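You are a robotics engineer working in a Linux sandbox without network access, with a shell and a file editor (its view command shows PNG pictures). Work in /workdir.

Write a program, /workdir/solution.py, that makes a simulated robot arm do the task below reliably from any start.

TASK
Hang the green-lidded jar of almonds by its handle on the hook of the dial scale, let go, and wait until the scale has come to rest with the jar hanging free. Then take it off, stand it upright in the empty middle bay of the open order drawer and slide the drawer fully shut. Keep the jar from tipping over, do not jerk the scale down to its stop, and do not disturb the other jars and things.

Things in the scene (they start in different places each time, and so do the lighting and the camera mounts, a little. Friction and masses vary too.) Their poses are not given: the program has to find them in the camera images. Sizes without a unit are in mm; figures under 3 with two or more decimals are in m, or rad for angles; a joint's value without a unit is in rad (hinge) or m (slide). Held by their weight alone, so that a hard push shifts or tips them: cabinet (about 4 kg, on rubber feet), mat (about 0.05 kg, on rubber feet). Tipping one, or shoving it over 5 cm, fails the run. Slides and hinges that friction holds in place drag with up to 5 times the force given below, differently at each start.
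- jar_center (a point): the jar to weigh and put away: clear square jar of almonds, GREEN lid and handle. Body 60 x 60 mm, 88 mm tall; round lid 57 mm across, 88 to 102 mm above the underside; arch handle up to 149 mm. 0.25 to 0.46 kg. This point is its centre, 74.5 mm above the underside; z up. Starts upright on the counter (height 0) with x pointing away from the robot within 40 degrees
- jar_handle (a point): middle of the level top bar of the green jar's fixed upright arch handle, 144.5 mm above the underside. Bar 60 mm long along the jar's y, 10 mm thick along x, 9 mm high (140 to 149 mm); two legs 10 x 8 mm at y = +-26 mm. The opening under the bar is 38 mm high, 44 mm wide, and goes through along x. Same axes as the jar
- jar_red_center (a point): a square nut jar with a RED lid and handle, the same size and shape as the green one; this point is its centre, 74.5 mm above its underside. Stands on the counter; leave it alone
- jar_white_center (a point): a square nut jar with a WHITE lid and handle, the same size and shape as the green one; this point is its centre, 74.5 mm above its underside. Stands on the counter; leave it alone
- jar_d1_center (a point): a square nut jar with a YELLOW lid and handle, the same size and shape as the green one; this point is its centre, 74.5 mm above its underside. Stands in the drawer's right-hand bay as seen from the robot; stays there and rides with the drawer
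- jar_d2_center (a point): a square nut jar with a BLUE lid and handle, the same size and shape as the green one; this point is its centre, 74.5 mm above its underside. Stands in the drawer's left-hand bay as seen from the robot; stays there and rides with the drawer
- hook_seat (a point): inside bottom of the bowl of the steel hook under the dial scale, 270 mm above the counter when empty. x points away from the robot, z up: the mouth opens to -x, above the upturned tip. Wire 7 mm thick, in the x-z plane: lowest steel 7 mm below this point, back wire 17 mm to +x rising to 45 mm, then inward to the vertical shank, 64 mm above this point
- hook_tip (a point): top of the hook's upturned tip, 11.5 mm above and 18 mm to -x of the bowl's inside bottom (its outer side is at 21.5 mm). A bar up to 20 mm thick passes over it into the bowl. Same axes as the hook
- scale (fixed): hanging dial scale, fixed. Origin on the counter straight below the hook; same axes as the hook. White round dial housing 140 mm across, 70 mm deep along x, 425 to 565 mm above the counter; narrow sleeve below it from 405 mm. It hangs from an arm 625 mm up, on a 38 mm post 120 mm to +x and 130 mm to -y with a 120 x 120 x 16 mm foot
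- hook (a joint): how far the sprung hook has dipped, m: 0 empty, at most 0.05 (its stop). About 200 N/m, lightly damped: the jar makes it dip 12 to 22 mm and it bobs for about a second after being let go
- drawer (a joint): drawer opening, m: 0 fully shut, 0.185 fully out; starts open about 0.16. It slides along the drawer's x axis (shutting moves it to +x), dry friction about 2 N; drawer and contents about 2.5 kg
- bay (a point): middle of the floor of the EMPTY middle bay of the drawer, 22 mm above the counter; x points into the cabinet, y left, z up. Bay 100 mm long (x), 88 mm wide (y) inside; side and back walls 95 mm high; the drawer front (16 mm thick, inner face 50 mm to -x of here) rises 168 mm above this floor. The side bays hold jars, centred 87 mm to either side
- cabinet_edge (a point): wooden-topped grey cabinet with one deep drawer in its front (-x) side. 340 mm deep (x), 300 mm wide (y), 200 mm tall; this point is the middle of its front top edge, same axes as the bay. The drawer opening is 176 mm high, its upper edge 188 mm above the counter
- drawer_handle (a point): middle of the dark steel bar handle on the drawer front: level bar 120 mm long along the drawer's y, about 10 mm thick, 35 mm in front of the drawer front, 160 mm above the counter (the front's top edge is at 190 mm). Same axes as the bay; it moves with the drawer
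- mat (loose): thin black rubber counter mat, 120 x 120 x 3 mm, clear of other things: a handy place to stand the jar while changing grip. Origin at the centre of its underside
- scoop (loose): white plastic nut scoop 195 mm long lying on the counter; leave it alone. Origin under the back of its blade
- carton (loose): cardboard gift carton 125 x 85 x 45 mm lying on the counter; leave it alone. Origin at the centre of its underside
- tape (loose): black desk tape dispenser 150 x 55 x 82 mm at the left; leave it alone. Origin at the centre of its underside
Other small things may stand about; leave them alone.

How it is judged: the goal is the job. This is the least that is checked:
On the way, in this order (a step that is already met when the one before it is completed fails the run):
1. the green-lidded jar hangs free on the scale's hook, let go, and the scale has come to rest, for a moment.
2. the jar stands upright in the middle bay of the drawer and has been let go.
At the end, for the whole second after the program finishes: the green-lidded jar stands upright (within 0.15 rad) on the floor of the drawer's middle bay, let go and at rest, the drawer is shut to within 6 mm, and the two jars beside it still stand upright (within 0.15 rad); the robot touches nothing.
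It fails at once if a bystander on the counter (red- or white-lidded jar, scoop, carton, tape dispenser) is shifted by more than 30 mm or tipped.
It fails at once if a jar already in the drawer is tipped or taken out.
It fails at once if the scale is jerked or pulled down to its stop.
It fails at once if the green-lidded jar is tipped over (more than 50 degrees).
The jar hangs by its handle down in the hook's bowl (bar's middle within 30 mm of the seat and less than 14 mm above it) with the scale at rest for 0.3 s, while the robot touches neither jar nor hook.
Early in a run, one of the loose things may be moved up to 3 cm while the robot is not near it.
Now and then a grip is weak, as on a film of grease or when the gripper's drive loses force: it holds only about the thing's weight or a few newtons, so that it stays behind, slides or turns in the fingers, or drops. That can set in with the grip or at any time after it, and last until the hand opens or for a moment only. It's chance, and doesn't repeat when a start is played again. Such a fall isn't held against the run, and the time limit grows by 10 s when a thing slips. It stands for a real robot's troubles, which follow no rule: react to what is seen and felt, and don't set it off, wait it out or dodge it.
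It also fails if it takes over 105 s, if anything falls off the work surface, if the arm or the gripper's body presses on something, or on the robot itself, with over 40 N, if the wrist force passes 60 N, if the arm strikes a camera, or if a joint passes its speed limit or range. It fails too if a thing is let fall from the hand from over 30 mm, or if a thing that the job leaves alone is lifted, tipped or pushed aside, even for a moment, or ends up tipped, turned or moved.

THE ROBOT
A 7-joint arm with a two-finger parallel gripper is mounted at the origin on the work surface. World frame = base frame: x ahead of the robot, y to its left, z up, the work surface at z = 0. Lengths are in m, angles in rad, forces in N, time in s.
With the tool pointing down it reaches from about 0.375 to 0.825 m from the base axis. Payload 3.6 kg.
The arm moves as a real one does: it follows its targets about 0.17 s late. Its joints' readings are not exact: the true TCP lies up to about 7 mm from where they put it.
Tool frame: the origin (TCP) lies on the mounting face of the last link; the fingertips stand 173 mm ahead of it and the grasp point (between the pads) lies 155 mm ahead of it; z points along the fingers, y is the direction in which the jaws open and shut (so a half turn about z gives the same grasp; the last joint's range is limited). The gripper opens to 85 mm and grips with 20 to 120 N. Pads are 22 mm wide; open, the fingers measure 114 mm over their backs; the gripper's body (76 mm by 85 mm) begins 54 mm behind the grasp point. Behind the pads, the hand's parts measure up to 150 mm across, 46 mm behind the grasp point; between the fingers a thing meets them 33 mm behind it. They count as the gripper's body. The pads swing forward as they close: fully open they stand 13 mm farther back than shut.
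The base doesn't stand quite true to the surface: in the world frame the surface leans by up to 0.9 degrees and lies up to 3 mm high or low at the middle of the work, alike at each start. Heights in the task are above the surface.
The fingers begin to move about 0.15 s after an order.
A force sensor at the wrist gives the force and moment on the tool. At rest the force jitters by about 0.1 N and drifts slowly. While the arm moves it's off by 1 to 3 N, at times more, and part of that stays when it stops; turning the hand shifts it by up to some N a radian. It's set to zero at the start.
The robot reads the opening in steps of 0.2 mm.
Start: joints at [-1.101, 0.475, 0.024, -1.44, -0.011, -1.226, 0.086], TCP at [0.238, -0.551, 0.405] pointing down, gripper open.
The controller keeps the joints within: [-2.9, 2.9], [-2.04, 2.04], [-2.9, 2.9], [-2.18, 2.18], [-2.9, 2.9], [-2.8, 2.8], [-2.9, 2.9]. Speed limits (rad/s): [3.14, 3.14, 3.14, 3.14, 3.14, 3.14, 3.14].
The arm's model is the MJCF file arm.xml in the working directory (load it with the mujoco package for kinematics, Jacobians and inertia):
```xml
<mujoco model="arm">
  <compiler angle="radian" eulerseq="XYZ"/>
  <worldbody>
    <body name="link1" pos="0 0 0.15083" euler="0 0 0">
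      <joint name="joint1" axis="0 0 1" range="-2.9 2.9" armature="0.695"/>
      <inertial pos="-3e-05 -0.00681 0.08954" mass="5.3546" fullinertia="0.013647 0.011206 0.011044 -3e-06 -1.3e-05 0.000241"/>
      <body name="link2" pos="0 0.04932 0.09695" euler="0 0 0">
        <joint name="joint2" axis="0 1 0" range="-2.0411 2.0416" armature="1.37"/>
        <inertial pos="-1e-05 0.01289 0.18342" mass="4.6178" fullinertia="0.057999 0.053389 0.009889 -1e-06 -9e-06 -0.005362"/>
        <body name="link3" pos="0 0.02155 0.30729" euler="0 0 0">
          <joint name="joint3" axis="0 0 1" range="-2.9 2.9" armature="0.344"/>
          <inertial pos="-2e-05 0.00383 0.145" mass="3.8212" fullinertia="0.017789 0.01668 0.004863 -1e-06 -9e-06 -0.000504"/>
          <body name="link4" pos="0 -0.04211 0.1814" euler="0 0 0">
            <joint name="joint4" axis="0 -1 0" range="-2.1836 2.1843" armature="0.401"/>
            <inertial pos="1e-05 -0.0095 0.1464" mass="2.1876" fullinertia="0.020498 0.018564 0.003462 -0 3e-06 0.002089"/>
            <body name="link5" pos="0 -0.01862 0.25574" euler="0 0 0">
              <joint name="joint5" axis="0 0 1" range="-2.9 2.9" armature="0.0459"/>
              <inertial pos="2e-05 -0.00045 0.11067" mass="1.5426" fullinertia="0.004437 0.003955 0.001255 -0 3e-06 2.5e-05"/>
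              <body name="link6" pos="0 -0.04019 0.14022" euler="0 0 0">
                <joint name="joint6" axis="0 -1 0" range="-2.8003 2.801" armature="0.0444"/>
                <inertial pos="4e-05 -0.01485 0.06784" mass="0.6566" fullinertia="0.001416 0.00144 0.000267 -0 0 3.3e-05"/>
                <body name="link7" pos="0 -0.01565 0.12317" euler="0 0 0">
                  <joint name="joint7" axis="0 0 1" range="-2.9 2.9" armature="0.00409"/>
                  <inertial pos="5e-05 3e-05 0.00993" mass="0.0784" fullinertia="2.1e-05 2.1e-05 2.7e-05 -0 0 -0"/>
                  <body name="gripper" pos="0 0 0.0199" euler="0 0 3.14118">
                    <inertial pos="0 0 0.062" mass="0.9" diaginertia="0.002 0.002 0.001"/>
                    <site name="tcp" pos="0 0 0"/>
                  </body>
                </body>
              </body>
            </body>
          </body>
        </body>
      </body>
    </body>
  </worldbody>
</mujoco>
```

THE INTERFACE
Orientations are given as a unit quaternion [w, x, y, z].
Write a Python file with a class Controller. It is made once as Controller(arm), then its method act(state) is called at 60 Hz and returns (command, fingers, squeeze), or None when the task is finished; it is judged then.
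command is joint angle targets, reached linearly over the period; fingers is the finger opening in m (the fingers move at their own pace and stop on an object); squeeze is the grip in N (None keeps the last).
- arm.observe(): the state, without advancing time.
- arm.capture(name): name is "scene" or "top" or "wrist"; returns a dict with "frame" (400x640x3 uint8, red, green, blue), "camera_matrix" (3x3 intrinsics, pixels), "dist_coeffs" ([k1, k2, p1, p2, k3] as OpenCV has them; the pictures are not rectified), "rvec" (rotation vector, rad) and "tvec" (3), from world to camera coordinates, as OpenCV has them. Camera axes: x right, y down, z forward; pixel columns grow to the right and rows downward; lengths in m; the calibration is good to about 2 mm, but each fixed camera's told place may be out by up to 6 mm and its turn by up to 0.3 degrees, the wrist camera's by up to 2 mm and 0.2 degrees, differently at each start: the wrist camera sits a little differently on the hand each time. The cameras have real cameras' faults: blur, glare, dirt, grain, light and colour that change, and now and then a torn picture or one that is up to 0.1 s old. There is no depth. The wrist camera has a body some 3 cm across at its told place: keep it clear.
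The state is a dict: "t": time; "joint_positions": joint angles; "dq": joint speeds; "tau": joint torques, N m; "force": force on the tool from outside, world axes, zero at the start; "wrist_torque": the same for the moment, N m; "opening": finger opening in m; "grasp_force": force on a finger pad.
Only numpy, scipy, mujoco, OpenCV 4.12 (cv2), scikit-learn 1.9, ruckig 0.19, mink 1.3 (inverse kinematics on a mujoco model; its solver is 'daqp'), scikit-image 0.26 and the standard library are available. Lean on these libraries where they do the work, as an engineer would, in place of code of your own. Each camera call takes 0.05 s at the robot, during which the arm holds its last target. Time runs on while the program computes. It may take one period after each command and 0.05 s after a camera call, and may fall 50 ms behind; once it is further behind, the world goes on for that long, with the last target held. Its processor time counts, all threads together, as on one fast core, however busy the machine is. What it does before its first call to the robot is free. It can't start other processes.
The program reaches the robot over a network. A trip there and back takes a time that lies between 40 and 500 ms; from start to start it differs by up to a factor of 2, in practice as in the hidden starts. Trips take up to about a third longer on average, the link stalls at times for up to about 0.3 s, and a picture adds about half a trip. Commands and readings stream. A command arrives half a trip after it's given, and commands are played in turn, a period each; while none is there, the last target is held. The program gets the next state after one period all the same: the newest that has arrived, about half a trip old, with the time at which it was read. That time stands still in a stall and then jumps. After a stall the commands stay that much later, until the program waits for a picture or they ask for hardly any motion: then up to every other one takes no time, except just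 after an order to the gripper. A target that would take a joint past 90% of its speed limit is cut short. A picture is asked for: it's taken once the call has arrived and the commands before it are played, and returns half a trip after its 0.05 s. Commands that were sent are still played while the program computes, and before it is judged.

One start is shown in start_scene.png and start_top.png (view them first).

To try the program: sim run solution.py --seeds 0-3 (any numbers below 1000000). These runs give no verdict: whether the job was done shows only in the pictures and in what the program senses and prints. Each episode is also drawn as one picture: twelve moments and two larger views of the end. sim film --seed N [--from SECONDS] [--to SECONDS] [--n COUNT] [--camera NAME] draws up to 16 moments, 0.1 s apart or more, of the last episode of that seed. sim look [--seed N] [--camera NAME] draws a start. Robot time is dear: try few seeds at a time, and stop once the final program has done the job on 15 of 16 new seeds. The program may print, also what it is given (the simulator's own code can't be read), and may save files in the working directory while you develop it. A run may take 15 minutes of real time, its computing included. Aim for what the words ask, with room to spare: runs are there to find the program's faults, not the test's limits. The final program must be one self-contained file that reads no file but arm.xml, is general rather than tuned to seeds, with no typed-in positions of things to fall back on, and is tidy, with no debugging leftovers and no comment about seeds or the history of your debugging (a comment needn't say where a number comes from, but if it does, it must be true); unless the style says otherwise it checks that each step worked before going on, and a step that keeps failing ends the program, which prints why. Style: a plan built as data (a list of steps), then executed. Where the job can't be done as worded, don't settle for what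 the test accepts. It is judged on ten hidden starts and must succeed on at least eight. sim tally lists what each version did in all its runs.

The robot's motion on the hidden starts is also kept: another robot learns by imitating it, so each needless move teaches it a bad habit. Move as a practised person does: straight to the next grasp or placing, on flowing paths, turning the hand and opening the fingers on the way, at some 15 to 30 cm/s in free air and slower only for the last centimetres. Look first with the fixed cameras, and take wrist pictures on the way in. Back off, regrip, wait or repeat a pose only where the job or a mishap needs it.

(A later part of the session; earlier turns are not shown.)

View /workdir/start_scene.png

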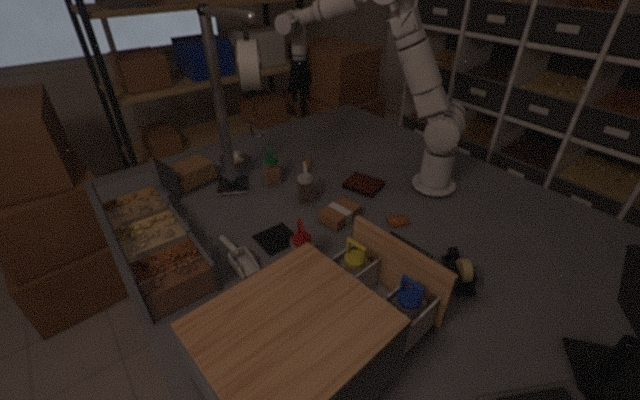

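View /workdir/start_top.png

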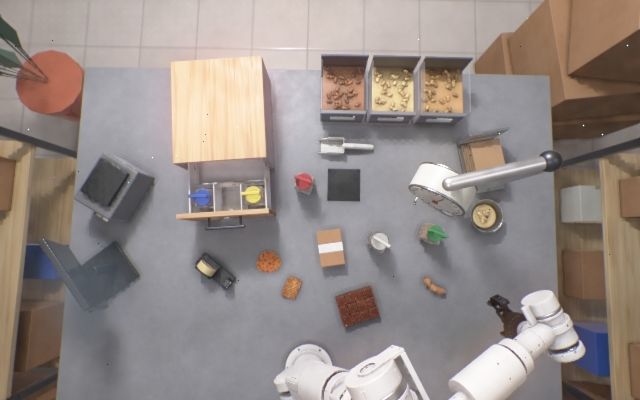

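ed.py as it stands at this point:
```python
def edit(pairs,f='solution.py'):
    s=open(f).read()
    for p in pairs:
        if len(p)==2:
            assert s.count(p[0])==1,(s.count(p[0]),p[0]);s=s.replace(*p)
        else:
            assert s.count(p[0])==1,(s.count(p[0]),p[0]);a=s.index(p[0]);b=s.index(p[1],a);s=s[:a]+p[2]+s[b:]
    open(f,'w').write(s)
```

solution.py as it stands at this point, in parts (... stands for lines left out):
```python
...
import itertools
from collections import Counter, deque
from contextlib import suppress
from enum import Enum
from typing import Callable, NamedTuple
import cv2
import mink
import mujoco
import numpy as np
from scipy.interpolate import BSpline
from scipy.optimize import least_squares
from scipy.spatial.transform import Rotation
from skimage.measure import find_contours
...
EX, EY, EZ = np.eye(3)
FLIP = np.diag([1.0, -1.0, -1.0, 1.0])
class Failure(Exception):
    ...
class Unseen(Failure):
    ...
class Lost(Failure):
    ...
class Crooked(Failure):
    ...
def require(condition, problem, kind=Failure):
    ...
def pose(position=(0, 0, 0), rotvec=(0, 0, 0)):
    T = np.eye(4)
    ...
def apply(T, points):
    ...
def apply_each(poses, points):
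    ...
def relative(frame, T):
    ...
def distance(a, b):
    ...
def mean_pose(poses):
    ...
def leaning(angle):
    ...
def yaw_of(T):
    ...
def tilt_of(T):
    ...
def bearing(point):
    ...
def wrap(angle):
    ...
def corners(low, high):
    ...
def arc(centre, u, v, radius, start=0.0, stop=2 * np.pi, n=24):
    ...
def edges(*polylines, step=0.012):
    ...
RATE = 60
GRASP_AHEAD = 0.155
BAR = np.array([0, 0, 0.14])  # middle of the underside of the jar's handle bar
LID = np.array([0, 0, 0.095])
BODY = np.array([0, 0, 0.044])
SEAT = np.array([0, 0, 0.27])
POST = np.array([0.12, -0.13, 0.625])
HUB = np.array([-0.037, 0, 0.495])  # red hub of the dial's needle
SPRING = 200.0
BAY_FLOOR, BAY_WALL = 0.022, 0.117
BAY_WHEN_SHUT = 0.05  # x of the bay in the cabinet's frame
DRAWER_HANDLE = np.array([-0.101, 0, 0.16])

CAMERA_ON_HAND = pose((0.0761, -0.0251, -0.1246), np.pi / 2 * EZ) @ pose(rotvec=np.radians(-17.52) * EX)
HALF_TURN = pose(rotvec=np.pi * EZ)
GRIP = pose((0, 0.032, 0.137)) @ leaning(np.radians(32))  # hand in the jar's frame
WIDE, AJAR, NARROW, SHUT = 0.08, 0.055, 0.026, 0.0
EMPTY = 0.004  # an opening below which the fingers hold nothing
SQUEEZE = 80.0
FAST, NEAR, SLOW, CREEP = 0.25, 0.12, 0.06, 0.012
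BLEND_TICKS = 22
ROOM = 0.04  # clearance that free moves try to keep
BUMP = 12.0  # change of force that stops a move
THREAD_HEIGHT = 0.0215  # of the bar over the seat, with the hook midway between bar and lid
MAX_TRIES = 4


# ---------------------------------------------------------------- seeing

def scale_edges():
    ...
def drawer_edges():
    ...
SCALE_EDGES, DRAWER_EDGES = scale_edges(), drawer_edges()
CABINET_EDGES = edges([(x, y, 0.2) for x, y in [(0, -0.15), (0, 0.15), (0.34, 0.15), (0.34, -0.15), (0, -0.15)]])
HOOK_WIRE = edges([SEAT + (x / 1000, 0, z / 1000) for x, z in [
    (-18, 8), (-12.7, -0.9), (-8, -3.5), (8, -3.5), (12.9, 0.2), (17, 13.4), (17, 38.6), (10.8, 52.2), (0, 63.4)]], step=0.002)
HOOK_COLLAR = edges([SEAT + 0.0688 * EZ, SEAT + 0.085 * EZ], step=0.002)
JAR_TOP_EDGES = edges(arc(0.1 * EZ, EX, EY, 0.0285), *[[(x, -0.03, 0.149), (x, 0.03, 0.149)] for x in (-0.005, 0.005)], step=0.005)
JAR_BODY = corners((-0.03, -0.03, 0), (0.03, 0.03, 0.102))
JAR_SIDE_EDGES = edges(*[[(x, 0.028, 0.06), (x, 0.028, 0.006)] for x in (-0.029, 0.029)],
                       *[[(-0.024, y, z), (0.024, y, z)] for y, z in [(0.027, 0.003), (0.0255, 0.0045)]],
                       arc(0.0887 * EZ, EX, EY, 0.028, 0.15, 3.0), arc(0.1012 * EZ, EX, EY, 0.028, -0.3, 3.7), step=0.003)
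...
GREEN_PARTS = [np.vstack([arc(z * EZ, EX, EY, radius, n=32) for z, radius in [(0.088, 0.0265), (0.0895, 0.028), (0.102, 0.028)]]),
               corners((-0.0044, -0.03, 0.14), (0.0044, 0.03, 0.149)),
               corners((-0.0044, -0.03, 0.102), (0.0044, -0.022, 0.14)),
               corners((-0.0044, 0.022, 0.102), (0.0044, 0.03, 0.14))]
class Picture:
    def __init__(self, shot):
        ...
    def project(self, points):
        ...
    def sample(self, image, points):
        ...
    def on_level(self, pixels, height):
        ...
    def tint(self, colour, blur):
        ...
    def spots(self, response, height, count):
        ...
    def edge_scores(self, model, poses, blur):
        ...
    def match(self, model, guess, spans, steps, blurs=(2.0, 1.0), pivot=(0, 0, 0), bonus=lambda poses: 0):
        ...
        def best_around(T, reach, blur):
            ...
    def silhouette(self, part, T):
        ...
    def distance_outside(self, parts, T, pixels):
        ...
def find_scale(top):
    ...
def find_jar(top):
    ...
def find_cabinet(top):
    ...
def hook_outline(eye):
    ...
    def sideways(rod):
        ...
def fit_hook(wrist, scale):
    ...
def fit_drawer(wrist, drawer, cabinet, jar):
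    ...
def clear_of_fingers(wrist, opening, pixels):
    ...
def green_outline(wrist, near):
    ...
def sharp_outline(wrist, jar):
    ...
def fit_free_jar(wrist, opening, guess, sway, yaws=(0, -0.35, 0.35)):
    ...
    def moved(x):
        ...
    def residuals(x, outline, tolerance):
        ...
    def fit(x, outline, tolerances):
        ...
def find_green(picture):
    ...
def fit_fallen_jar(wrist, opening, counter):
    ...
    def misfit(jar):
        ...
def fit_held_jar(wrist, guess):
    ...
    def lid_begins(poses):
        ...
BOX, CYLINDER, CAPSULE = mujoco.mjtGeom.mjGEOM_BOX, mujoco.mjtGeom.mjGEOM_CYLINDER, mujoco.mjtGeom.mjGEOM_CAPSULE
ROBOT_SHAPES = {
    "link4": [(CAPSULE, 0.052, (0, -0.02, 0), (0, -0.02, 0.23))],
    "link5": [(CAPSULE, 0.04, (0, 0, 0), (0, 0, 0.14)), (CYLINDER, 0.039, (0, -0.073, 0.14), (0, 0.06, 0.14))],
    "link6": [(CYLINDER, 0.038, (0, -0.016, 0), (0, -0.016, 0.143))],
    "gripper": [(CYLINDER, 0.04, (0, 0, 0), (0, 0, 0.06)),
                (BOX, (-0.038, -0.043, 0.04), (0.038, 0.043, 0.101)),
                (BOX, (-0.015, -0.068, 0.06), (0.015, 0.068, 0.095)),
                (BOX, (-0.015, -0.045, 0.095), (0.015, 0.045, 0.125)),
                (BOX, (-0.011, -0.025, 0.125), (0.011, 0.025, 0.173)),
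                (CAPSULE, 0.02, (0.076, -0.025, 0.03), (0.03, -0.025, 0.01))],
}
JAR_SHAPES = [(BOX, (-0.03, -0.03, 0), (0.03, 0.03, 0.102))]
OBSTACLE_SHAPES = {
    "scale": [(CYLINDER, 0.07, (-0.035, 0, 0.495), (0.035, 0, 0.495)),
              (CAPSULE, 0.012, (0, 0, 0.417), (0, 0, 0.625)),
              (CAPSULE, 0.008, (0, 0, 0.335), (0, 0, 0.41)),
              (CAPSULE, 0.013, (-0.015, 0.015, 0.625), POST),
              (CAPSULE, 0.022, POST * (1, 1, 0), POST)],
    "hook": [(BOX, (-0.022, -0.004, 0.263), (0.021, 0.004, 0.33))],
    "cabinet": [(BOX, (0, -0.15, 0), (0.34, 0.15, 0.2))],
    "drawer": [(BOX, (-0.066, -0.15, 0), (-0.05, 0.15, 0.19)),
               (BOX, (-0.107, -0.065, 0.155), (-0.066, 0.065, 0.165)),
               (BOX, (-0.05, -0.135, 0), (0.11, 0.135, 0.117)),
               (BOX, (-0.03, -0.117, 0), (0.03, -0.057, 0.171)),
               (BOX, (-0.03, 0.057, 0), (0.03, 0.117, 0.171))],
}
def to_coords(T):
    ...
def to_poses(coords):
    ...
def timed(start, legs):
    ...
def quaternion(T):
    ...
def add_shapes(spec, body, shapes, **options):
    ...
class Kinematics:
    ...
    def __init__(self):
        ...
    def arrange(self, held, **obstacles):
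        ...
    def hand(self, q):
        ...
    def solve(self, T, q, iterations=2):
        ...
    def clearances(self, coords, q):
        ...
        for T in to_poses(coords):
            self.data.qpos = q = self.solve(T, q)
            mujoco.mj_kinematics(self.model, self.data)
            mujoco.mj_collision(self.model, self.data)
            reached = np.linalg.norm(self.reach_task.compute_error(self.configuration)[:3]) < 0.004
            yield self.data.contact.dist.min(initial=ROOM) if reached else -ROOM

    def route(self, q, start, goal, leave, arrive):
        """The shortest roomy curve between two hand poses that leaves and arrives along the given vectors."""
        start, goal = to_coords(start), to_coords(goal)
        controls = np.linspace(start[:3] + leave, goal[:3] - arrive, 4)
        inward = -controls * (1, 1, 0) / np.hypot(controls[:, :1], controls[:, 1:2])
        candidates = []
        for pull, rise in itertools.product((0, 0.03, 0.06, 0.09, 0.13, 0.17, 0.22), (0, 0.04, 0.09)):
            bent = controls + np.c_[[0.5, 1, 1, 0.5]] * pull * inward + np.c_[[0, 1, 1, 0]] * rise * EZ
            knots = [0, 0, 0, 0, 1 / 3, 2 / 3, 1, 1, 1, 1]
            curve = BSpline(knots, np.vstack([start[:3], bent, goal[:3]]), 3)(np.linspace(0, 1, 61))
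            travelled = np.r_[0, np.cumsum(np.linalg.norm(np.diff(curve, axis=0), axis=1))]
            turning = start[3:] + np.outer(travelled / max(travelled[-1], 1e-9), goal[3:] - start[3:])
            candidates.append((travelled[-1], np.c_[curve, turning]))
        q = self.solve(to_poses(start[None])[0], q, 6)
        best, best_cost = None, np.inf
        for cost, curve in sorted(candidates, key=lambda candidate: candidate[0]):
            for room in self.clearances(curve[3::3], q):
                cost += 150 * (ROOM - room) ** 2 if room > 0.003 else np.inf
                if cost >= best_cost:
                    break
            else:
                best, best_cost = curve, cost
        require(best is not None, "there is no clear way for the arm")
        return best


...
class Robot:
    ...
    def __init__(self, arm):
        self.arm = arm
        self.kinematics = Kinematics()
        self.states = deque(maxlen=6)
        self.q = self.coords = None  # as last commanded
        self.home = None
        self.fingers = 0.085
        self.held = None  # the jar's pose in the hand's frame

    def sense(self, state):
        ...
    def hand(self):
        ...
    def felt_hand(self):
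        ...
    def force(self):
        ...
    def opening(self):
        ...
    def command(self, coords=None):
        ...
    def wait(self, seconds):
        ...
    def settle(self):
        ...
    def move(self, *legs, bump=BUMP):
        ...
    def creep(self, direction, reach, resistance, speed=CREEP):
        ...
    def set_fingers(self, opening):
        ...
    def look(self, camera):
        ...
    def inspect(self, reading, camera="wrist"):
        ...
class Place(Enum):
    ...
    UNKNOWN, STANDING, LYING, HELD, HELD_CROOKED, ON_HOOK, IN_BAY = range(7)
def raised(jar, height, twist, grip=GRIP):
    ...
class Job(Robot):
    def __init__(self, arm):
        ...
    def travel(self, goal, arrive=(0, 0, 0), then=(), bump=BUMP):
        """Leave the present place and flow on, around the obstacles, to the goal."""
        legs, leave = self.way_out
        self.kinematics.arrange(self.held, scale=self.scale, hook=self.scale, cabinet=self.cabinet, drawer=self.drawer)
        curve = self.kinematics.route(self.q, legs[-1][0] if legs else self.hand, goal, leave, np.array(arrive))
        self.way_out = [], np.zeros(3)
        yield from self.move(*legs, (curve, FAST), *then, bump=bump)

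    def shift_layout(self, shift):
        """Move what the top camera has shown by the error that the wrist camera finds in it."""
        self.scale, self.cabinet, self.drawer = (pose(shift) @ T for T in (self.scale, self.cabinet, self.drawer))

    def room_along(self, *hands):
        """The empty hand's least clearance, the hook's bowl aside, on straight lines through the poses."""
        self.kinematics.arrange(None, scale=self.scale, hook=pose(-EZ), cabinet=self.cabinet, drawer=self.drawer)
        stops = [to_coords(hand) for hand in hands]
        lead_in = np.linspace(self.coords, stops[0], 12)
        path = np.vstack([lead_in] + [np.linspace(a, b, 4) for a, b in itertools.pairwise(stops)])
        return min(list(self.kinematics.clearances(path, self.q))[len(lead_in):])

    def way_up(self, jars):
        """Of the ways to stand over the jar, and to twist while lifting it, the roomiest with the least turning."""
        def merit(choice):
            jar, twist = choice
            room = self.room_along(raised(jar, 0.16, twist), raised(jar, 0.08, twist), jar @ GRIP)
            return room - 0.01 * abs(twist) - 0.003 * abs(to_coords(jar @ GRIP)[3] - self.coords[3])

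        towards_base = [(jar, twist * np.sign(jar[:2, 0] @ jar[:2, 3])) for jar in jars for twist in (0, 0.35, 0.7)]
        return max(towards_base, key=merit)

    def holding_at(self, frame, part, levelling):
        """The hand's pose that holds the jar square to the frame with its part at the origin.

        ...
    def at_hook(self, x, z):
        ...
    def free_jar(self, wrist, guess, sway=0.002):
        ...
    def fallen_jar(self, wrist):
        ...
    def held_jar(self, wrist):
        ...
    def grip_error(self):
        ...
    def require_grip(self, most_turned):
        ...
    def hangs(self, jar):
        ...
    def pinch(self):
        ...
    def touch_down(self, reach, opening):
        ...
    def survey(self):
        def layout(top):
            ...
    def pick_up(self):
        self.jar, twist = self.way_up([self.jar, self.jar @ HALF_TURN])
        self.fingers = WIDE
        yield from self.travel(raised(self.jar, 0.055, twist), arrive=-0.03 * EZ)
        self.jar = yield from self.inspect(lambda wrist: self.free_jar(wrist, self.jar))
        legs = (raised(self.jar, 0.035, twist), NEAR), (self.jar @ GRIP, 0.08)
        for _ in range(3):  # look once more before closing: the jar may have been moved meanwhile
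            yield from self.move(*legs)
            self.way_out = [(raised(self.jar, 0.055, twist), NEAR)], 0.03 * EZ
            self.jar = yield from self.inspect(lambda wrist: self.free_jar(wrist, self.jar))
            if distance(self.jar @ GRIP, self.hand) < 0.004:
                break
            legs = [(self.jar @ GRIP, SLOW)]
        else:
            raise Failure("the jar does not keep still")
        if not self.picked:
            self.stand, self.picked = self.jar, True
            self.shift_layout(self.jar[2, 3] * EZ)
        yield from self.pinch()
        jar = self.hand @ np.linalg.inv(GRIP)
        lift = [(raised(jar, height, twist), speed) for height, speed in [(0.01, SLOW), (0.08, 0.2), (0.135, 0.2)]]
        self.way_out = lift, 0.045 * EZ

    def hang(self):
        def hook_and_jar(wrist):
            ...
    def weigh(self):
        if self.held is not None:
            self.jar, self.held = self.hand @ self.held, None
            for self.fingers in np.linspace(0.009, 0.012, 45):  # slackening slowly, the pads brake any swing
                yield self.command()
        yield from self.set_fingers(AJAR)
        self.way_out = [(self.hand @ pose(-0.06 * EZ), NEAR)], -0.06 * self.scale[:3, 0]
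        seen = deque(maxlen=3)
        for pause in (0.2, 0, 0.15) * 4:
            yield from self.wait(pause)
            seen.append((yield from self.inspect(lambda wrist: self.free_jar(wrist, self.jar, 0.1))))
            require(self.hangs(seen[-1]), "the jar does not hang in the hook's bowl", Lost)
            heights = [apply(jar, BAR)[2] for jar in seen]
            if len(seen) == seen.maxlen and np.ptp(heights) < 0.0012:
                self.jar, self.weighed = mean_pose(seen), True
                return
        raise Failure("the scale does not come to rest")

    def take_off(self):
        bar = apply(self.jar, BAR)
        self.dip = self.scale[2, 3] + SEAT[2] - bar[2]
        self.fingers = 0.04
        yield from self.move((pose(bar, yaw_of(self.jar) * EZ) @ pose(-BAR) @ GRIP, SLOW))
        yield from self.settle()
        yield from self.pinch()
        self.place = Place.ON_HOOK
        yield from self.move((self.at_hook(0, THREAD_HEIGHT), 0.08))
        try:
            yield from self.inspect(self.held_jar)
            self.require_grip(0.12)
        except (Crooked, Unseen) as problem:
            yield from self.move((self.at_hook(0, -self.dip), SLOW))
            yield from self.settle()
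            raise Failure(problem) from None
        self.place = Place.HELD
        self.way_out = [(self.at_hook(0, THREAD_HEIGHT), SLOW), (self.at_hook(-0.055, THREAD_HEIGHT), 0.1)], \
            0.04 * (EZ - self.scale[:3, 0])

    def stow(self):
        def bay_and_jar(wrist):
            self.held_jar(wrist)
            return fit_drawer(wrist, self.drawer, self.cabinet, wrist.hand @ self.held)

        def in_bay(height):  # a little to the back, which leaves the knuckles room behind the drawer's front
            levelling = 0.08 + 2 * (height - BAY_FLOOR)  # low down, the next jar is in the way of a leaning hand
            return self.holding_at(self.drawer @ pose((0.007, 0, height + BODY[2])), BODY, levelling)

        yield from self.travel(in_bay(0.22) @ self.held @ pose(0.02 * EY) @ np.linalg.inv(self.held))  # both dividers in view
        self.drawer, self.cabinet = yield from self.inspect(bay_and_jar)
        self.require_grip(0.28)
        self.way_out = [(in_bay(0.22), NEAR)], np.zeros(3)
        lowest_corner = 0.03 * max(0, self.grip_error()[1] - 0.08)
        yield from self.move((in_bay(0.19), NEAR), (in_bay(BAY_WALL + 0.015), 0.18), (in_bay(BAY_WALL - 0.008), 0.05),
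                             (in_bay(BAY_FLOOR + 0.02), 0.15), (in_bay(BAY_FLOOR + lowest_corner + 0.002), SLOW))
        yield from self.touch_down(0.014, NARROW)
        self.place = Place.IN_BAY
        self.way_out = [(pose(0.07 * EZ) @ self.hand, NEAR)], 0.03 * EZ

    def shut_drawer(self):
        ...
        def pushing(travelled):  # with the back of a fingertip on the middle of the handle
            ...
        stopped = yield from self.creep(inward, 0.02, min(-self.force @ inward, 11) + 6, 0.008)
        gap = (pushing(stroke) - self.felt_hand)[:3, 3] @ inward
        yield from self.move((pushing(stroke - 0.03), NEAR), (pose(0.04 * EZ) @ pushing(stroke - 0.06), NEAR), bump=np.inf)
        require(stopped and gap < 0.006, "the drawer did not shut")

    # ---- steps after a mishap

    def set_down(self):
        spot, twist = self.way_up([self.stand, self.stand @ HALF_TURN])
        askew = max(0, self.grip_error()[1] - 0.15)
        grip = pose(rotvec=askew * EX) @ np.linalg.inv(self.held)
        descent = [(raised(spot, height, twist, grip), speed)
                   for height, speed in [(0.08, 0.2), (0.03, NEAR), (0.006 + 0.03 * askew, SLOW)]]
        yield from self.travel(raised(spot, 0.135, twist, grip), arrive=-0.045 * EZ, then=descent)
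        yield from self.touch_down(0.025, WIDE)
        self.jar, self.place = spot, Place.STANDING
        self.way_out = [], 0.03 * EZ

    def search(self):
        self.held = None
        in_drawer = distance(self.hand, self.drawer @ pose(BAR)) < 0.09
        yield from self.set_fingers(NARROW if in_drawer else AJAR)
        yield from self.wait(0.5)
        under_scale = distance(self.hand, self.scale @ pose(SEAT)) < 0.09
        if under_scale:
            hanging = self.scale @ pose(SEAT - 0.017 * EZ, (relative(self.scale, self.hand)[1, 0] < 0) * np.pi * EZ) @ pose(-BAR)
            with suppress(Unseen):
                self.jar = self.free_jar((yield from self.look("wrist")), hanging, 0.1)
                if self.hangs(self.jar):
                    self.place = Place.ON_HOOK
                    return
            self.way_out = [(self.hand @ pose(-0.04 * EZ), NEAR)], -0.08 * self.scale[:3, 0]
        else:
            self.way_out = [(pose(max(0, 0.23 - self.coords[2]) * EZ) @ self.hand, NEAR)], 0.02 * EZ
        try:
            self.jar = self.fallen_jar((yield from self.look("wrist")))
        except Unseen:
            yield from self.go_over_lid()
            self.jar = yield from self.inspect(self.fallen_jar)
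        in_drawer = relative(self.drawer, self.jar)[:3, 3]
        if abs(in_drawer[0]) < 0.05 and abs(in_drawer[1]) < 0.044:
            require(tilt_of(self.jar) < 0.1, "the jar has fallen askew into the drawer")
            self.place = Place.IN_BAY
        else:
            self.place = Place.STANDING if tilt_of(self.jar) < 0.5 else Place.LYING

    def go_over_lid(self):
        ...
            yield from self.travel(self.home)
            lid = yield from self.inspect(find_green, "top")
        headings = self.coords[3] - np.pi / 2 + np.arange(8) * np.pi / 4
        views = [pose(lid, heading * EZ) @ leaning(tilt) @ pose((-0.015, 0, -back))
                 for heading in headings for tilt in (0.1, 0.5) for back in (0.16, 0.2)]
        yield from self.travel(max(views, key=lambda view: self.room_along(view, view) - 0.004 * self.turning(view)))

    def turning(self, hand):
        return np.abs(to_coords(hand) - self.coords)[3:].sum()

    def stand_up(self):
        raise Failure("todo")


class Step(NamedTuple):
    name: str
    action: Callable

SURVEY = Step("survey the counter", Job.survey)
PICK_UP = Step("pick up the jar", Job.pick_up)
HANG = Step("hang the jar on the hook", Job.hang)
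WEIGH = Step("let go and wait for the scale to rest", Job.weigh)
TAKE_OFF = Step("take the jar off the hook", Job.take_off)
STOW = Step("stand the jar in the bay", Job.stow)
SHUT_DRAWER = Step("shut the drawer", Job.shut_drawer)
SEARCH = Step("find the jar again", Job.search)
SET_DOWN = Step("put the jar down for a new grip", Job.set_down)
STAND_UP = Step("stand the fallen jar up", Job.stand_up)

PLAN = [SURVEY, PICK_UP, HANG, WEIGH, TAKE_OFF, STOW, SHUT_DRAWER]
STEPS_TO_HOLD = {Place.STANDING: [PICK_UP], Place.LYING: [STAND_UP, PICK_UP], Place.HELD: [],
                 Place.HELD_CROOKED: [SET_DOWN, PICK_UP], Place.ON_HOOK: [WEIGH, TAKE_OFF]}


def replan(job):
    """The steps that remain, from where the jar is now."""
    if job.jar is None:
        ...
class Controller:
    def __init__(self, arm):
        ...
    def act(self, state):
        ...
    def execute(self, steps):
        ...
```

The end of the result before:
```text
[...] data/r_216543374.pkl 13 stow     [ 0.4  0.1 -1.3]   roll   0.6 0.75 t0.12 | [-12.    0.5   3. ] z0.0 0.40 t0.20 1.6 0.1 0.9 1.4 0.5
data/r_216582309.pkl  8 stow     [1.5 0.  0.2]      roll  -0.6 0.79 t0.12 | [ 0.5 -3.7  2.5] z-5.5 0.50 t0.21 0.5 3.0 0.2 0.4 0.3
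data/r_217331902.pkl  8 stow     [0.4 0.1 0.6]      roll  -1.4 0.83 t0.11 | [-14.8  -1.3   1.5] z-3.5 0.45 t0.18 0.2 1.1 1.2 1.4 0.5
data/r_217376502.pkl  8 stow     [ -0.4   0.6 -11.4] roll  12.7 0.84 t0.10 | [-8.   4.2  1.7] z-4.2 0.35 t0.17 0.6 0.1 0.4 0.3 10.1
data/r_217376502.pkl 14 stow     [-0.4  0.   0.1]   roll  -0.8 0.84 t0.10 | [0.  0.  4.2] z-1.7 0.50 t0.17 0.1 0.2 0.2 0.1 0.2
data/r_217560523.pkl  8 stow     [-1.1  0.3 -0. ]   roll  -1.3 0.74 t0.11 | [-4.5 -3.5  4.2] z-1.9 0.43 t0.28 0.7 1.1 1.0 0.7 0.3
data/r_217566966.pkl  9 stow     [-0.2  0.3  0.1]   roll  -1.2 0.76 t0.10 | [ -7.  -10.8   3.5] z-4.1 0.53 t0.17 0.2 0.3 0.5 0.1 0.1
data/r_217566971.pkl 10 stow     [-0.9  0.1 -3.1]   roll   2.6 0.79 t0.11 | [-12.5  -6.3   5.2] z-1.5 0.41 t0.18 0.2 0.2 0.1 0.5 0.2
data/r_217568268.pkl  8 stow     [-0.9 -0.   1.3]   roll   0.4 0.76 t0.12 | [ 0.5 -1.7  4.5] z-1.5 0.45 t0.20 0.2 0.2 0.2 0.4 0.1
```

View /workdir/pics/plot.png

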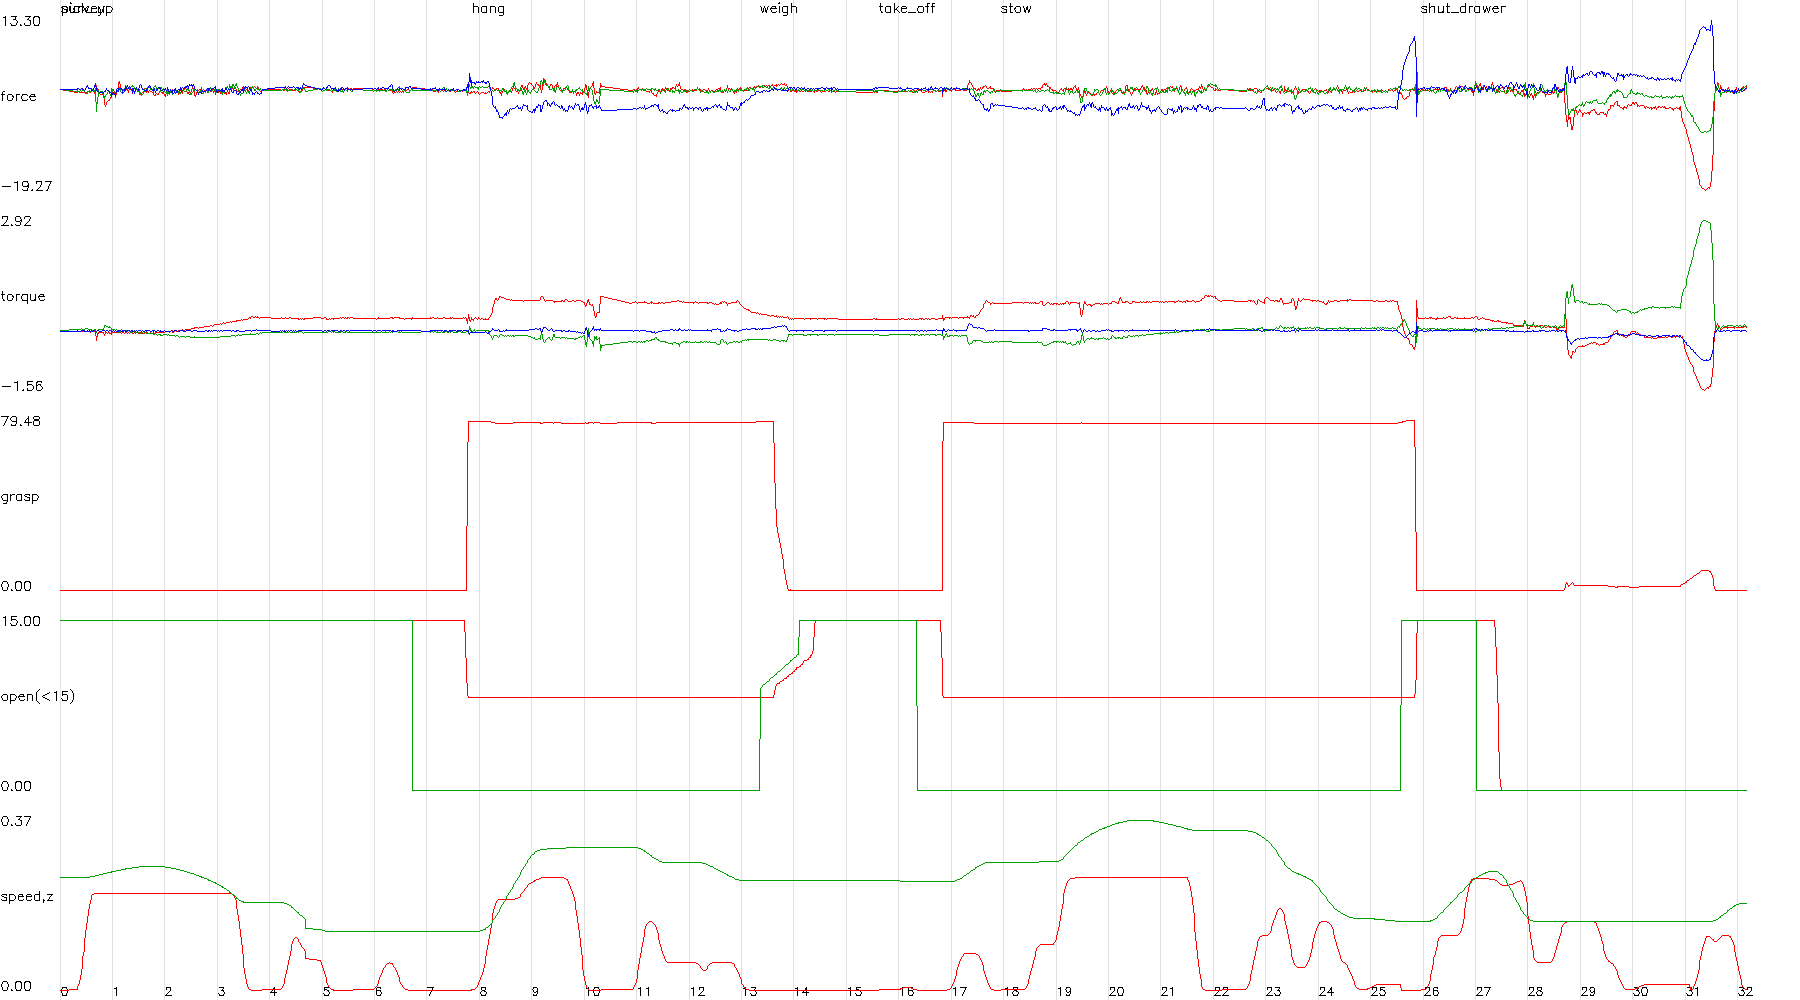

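```bash
cd /workdir && cat > t22.py <<'E'
from solution import *
import pickle,glob
np.set_printoptions(precision=3,suppress=True,linewidth=250)
def jars(top):
    out=[]
    for c in('red',):
        out+=list(top.spots(top.tint(c,3.0),.11,1))
    g=cv2.GaussianBlur(top.rgb.min(2),(0,0),3)-cv2.GaussianBlur(top.rgb.min(2),(0,0),10)
    c=[]
    for lid in top.spots(g,.11,14):
        j,s=top.match(JAR_TOP_EDGES, pose(lid * (1, 1, 0)), (0.006, 0.006, 0, 0, 0, np.pi / 2),(0.002, 0.002, 0, 0, 0, 0.12), (0.7, 0.7))
        if lid[1]<0.05 and lid[0]<.7:c.append((s,lid))
    out.append(max(c,key=lambda a:a[0])[1]);return np.array(out)
for f in sorted(glob.glob('data/r_2175*.pkl')+glob.glob('data/r_2173*.pkl')+glob.glob('data/r_2165*.pkl')):
    L=pickle.load(open(f,'rb'));J=jars(Picture(L['pics'][0]))
    C=np.array([l[2] for l in L['log']]);g=np.array([l[0]['grasp_force']>30 for l in L['log']])
    P=(to_poses(C)@np.linalg.inv(GRIP))[g][:,:3,3];o=[]
    for j in J:
        d=np.hypot(*(P[:,:2]-j[:2]).T);c=np.hypot(np.maximum(d-.072,0),np.maximum(P[:,2]+.006-.149,0));k=c.argmin();o.append('%s clear %.3f at %s'%(j[:2],c[k],P[k]))
    print(f,*o)
for s in range(16):
    pass
E
python t22.py; ls data | grep g_ | head -3
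```

```text
data/r_216523389.pkl [ 0.473 -0.42 ] clear 0.066 at [ 0.516 -0.292  0.164] [ 0.439 -0.235] clear 0.022 at [ 0.497 -0.279  0.165]
data/r_216523881.pkl [ 0.479 -0.426] clear 0.110 at [ 0.547 -0.258  0.162] [ 0.435 -0.231] clear 0.037 at [ 0.537 -0.235  0.165]
data/r_216538929.pkl [ 0.459 -0.428] clear 0.104 at [ 0.509 -0.261  0.163] [ 0.153 -0.88 ] clear 0.642 at [ 0.506 -0.26   0.164]
data/r_216543374.pkl [ 0.626 -0.116] clear 0.076 at [ 0.528 -0.208  0.187] [ 0.683 -0.327] clear 0.000 at [ 0.621 -0.293  0.142]
data/r_216552628.pkl [ 0.489 -0.413] clear 0.416 at [ 0.684  0.035 -0.004] [ 0.18  -0.857] clear 0.953 at [ 0.684  0.035 -0.004]
data/r_216582309.pkl [ 0.471 -0.429] clear 0.063 at [ 0.514 -0.303  0.159] [ 0.12  -0.883] clear 0.625 at [ 0.503 -0.301  0.165]
data/r_217331191.pkl [ 0.63  -0.099] clear 0.127 at [ 0.52  -0.26   0.175] [ 0.436 -0.229] clear 0.031 at [ 0.493 -0.282  0.173]
data/r_217331902.pkl [ 0.489 -0.413] clear 0.097 at [ 0.57  -0.264  0.147] [ 0.18  -0.857] clear 0.637 at [ 0.562 -0.26   0.15 ]
data/r_217336860.pkl [ 0.649 -0.103] clear 0.138 at [ 0.516 -0.26   0.173] [ 0.642 -0.428] clear 0.078 at [ 0.492 -0.43  -0.012]
data/r_217376502.pkl [0.665 0.023] clear 0.109 at [0.523 0.06  0.222] [ 0.615 -0.43 ] clear 0.064 at [ 0.482 -0.399  0.01 ]
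data/r_217560523.pkl [ 0.63  -0.099] clear 0.100 at [ 0.49  -0.148  0.207] [ 0.436 -0.229] clear 0.031 at [ 0.524 -0.247  0.168]
data/r_217566966.pkl [ 0.47  -0.416] clear 0.064 at [ 0.517 -0.293  0.166] [ 0.44  -0.227] clear 0.030 at [ 0.519 -0.265  0.169]
data/r_217566971.pkl [ 0.647 -0.105] clear 0.112 at [ 0.561 -0.267  0.147] [ 0.452 -0.224] clear 0.017 at [ 0.529 -0.246  0.157]
data/r_217568268.pkl [ 0.476 -0.428] clear 0.049 at [ 0.515 -0.315  0.158] [ 0.152 -0.886] clear 0.592 at [ 0.485 -0.313  0.18 ]
g_1799214160163.pkl
g_1799214160172.pkl
g_1799214306914.pkl
```

```bash
cd /workdir && python - <<'E'
from ed import edit
edit([
('WIDE, AJAR, NARROW, SHUT = 0.08,','''BODY_GRIP = pose((0, 0.014, 0.07)) @ leaning(np.radians(52))  # on a fallen jar, whose upper side is +y
OPEN, WIDE, AJAR, NARROW, SHUT = 0.085, 0.08,'''),
('self.fingers = 0.085','self.fingers = OPEN'),
('BUMP = 12.0','CARRY_HEIGHT = 0.335  # of the hand, with the held jar well above the other jars\nBUMP = 12.0'),
('''leave, arrive):
        """The shortest roomy curve between two hand poses that leaves and arrives along the given vectors."""
        start, goal = to_coords(start), to_coords(goal)
        controls = np.linspace(start[:3] + leave, goal[:3] - arrive, 4)
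''','''leave, arrive, height):
        """The shortest roomy curve between two hand poses. It leaves and arrives along the vectors and rises to the height."""
        sweep = min(1, distance(start, goal) / 0.1)
        start, goal = to_coords(start), to_coords(goal)
        controls = np.linspace(start[:3] + sweep * leave, goal[:3] - sweep * arrive, 4)
        controls[:, 2] += sweep * np.maximum(0, height - controls[:, 2])
'''),
('''        curve = self.kinematics.route(self.q, legs[-1][0] if legs else self.hand, goal, leave, np.array(arrive))''',
'''        start, height = legs[-1][0] if legs else self.hand, 0 if self.held is None else CARRY_HEIGHT
        curve = self.kinematics.route(self.q, start, goal, leave, np.array(arrive), height)'''),
('    def way_up(self, jars):','        towards_base','''    def turning(self, hand):
        return np.abs(to_coords(hand) - self.coords)[3:].sum()

    def way_up(self, jar, grip):
        """Of the ways to stand over the jar, and to twist while lifting it, the roomiest with the least turning."""
        def merit(choice):
            side, twist = choice
            room = self.room_along(*(raised(side, height, twist, grip) for height in (0.16, 0.08, 0)))
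            return room - 0.01 * abs(twist) - 0.003 * self.turning(side @ grip)

'''),
('''[(jar, twist * np.sign(jar[:2, 0] @ jar[:2, 3])) for jar in jars for twist in (0, 0.35, 0.7)]''',
'''[(side, twist * np.sign(side[:2, 0] @ side[:2, 3])) for side in (jar, jar @ HALF_TURN)
                        for twist in (0, 0.35, 0.7)]'''),
('self.way_up([self.jar, self.jar @ HALF_TURN])','self.way_up(self.jar, GRIP)'),
('np.ptp(heights) < 0.0012','np.ptp(heights) < 0.0005'),
('''        yield from self.move((pose(bar, yaw_of(self.jar) * EZ) @ pose(-BAR) @ GRIP, SLOW))
''','''        grip = pose(bar, yaw_of(self.jar) * EZ) @ pose(-BAR) @ GRIP
        from_above = [(pose(0.035 * EZ) @ grip, NEAR)] if distance(grip, self.hand) > 0.025 else []
        yield from self.move(*from_above, (grip, SLOW))
'''),
('    def set_down(self):','    def search(self)','''    def set_down(self):
        grip = np.linalg.inv(self.held)
        spot, twist = self.way_up(self.stand, grip)
        above, *descent = [(raised(spot, height, twist, grip), speed)
                           for height, speed in [(0.135, FAST), (0.08, 0.2), (0.03, NEAR), (0.008, SLOW)]]
        yield from self.travel(above[0], arrive=-0.045 * EZ, then=descent)
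        yield from self.touch_down(0.025, OPEN)
        self.jar, self.place = spot, Place.STANDING
        self.way_out = self.rise_to(0.19)

'''),
('''            self.way_out = [(pose(max(0, 0.23 - self.coords[2]) * EZ) @ self.hand, NEAR)], 0.02 * EZ''','''            self.way_out = self.rise_to(0.2)'''),
('''        self.way_out = [(pose(0.07 * EZ) @ self.hand, NEAR)], 0.03 * EZ''','''        self.way_out = self.rise_to(0.225)'''),
('''    def shift_layout(''','''    def rise_to(self, height):
        """A way out that leads straight up."""
        return [(pose(max(0, height - self.coords[2]) * EZ) @ self.hand, NEAR)], 0.03 * EZ

    def shift_layout('''),
('''    def turning(self, hand):
        return np.abs(to_coords(hand) - self.coords)[3:].sum()

    def stand_up(self):
        raise Failure("todo")
''','''    def pick_up_fallen(self):
        axis = self.jar[:3, 2]
        lying = pose(self.jar[:3, 3], (bearing(axis) + np.pi / 2) * EZ) @ pose(rotvec=np.pi / 2 * EX)
        back = pose(-0.08 * EZ)
        grip = max([lying @ BODY_GRIP, lying @ BODY_GRIP @ HALF_TURN],
                   key=lambda hand: self.room_along(pose(0.1 * EZ) @ hand @ back, hand @ back, hand) - 0.003 * self.turning(hand))
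        self.fingers = OPEN
        yield from self.travel(pose(0.1 * EZ) @ grip @ back, arrive=-0.03 * EZ)
        self.way_out = [(self.hand, NEAR)], 0.03 * EZ
        yield from self.move((grip @ back, NEAR), (grip, SLOW))
        yield from self.settle()
        yield from self.set_fingers(SHUT)
        require(0.05 < self.opening < 0.068, "the fingers did not close on the jar's body", Lost)
        self.held, self.place = relative(self.hand, self.jar), Place.HELD_CROOKED
        self.way_out = self.rise_to(0.24)
'''),
('STAND_UP = Step("stand the fallen jar up", Job.stand_up)','PICK_UP_FALLEN = Step("pick up the fallen jar", Job.pick_up_fallen)'),
('Place.LYING: [STAND_UP, PICK_UP]','Place.LYING: [PICK_UP_FALLEN, SET_DOWN, PICK_UP]'),
])
E
sed -n '/def search/,/def go_over/p' solution.py; cat mc.py | head -50; MUJOCO_GL=egl python -c "
import mujoco
m=mujoco.MjModel.from_xml_path('arm.xml');r=mujoco.Renderer(m);print('egl ok')" 2>&1 | tail -1;MUJOCO_GL=osmesa python -c "
import mujoco
m=mujoco.MjModel.from_xml_path('arm.xml');r=mujoco.Renderer(m);print('osmesa ok')" 2>&1 | tail -1
```

```text
    def search(self):
        self.held = None
        in_drawer = distance(self.hand, self.drawer @ pose(BAR)) < 0.09
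        yield from self.set_fingers(NARROW if in_drawer else AJAR)
        yield from self.wait(0.5)
        under_scale = distance(self.hand, self.scale @ pose(SEAT)) < 0.09
        if under_scale:
            hanging = self.scale @ pose(SEAT - 0.017 * EZ, (relative(self.scale, self.hand)[1, 0] < 0) * np.pi * EZ) @ pose(-BAR)
            with suppress(Unseen):
                self.jar = self.free_jar((yield from self.look("wrist")), hanging, 0.1)
                if self.hangs(self.jar):
                    self.place = Place.ON_HOOK
                    return
            self.way_out = [(self.hand @ pose(-0.04 * EZ), NEAR)], -0.08 * self.scale[:3, 0]
        else:
            self.way_out = self.rise_to(0.2)
        try:
            self.jar = self.fallen_jar((yield from self.look("wrist")))
        except Unseen:
            yield from self.go_over_lid()
            self.jar = yield from self.inspect(self.fallen_jar)
        in_drawer = relative(self.drawer, self.jar)[:3, 3]
        if abs(in_drawer[0]) < 0.05 and abs(in_drawer[1]) < 0.044:
            require(tilt_of(self.jar) < 0.1, "the jar has fallen askew into the drawer")
            self.place = Place.IN_BAY
        else:
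            self.place = Place.STANDING if tilt_of(self.jar) < 0.5 else Place.LYING

    def go_over_lid(self):
from solution import *
import pickle,glob,time,sys
np.set_printoptions(precision=3,suppress=True,linewidth=200)
st=pickle.load(open(sorted(glob.glob('data/g_*'))[0],'rb'))['st'];rng=np.random.default_rng(1);U=rng.uniform
j=Job(None);k=j.kinematics
def jump(goal,leave,arrive,start=None):
    k.arrange(j.held,scale=j.scale,hook=j.scale,cabinet=j.cabinet,drawer=j.drawer)
    if start is not None:j.coords=to_coords(start);j.q=k.solve(start,j.q,20)
    t=time.process_time();c=k.route(j.q,j.hand,goal,np.array(leave),np.array(arrive));t=time.process_time()-t
    r=min(k.clearances(c,j.q));j.q=k.configuration.q;j.coords=c[-1];return round(r*1e3),round(float(np.linalg.norm(np.diff(c[:,:3],axis=0),axis=1).sum()),2),round(t,2)
for i in range(45):
    j.q=None;j.sense(st);j.held=None
    slot=[(.664,.027),(.47,-.42),(.635,-.11)][i%3];p=np.array(slot)+U(-.012,.012,2)
    if i>=30:a=U(0,7);p+=.03*np.array([np.cos(a),np.sin(a)])
    j.jar=pose((*p,-.01),U(-.6,0)*EZ);j.scale=pose((U(.58,.63),U(-.335,-.275),-.006),U(-.56,-.16)*EZ);j.cabinet=pose((U(.655,.705),U(.272,.32),-.005),U(-.1,.1)*EZ);j.drawer=j.cabinet@pose(-.11*EX)
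    t=time.process_time();J,tw=j.choose_way_up([j.jar,j.jar@HALF_TURN]);t=time.process_time()-t
    o=[i%3,int(J[0,0]<0),tw,round(1e3*j.room_along(raised(J,.16,tw),raised(J,.08,tw),J@GRIP)),round(t,2)]
    try:
        o.append(jump(raised(J,.055,tw),[0,0,0],-.03*EZ));j.held=np.linalg.inv(GRIP)
        o.append(jump(j.at_hook(-.085,.035),.045*EZ,.02*j.scale[:3,0],raised(J,.135,tw)))
        o.append(round(1e3*j.room_along(j.at_hook(-.05,.0215),j.at_hook(0,.0215),j.at_hook(0,-.02))))
        o.append(jump(j.holding_at(j.drawer,(.007,0,.22),np.zeros(3)),.04*(EZ-j.scale[:3,0]),[0,0,0],j.at_hook(-.055,.0215)))
    except Failure as e:o.append(str(e))
    print(*o)
AttributeError: 'NoneType' object has no attribute 'eglQueryString'
AttributeError: 'NoneType' object has no attribute 'glGetError'
```

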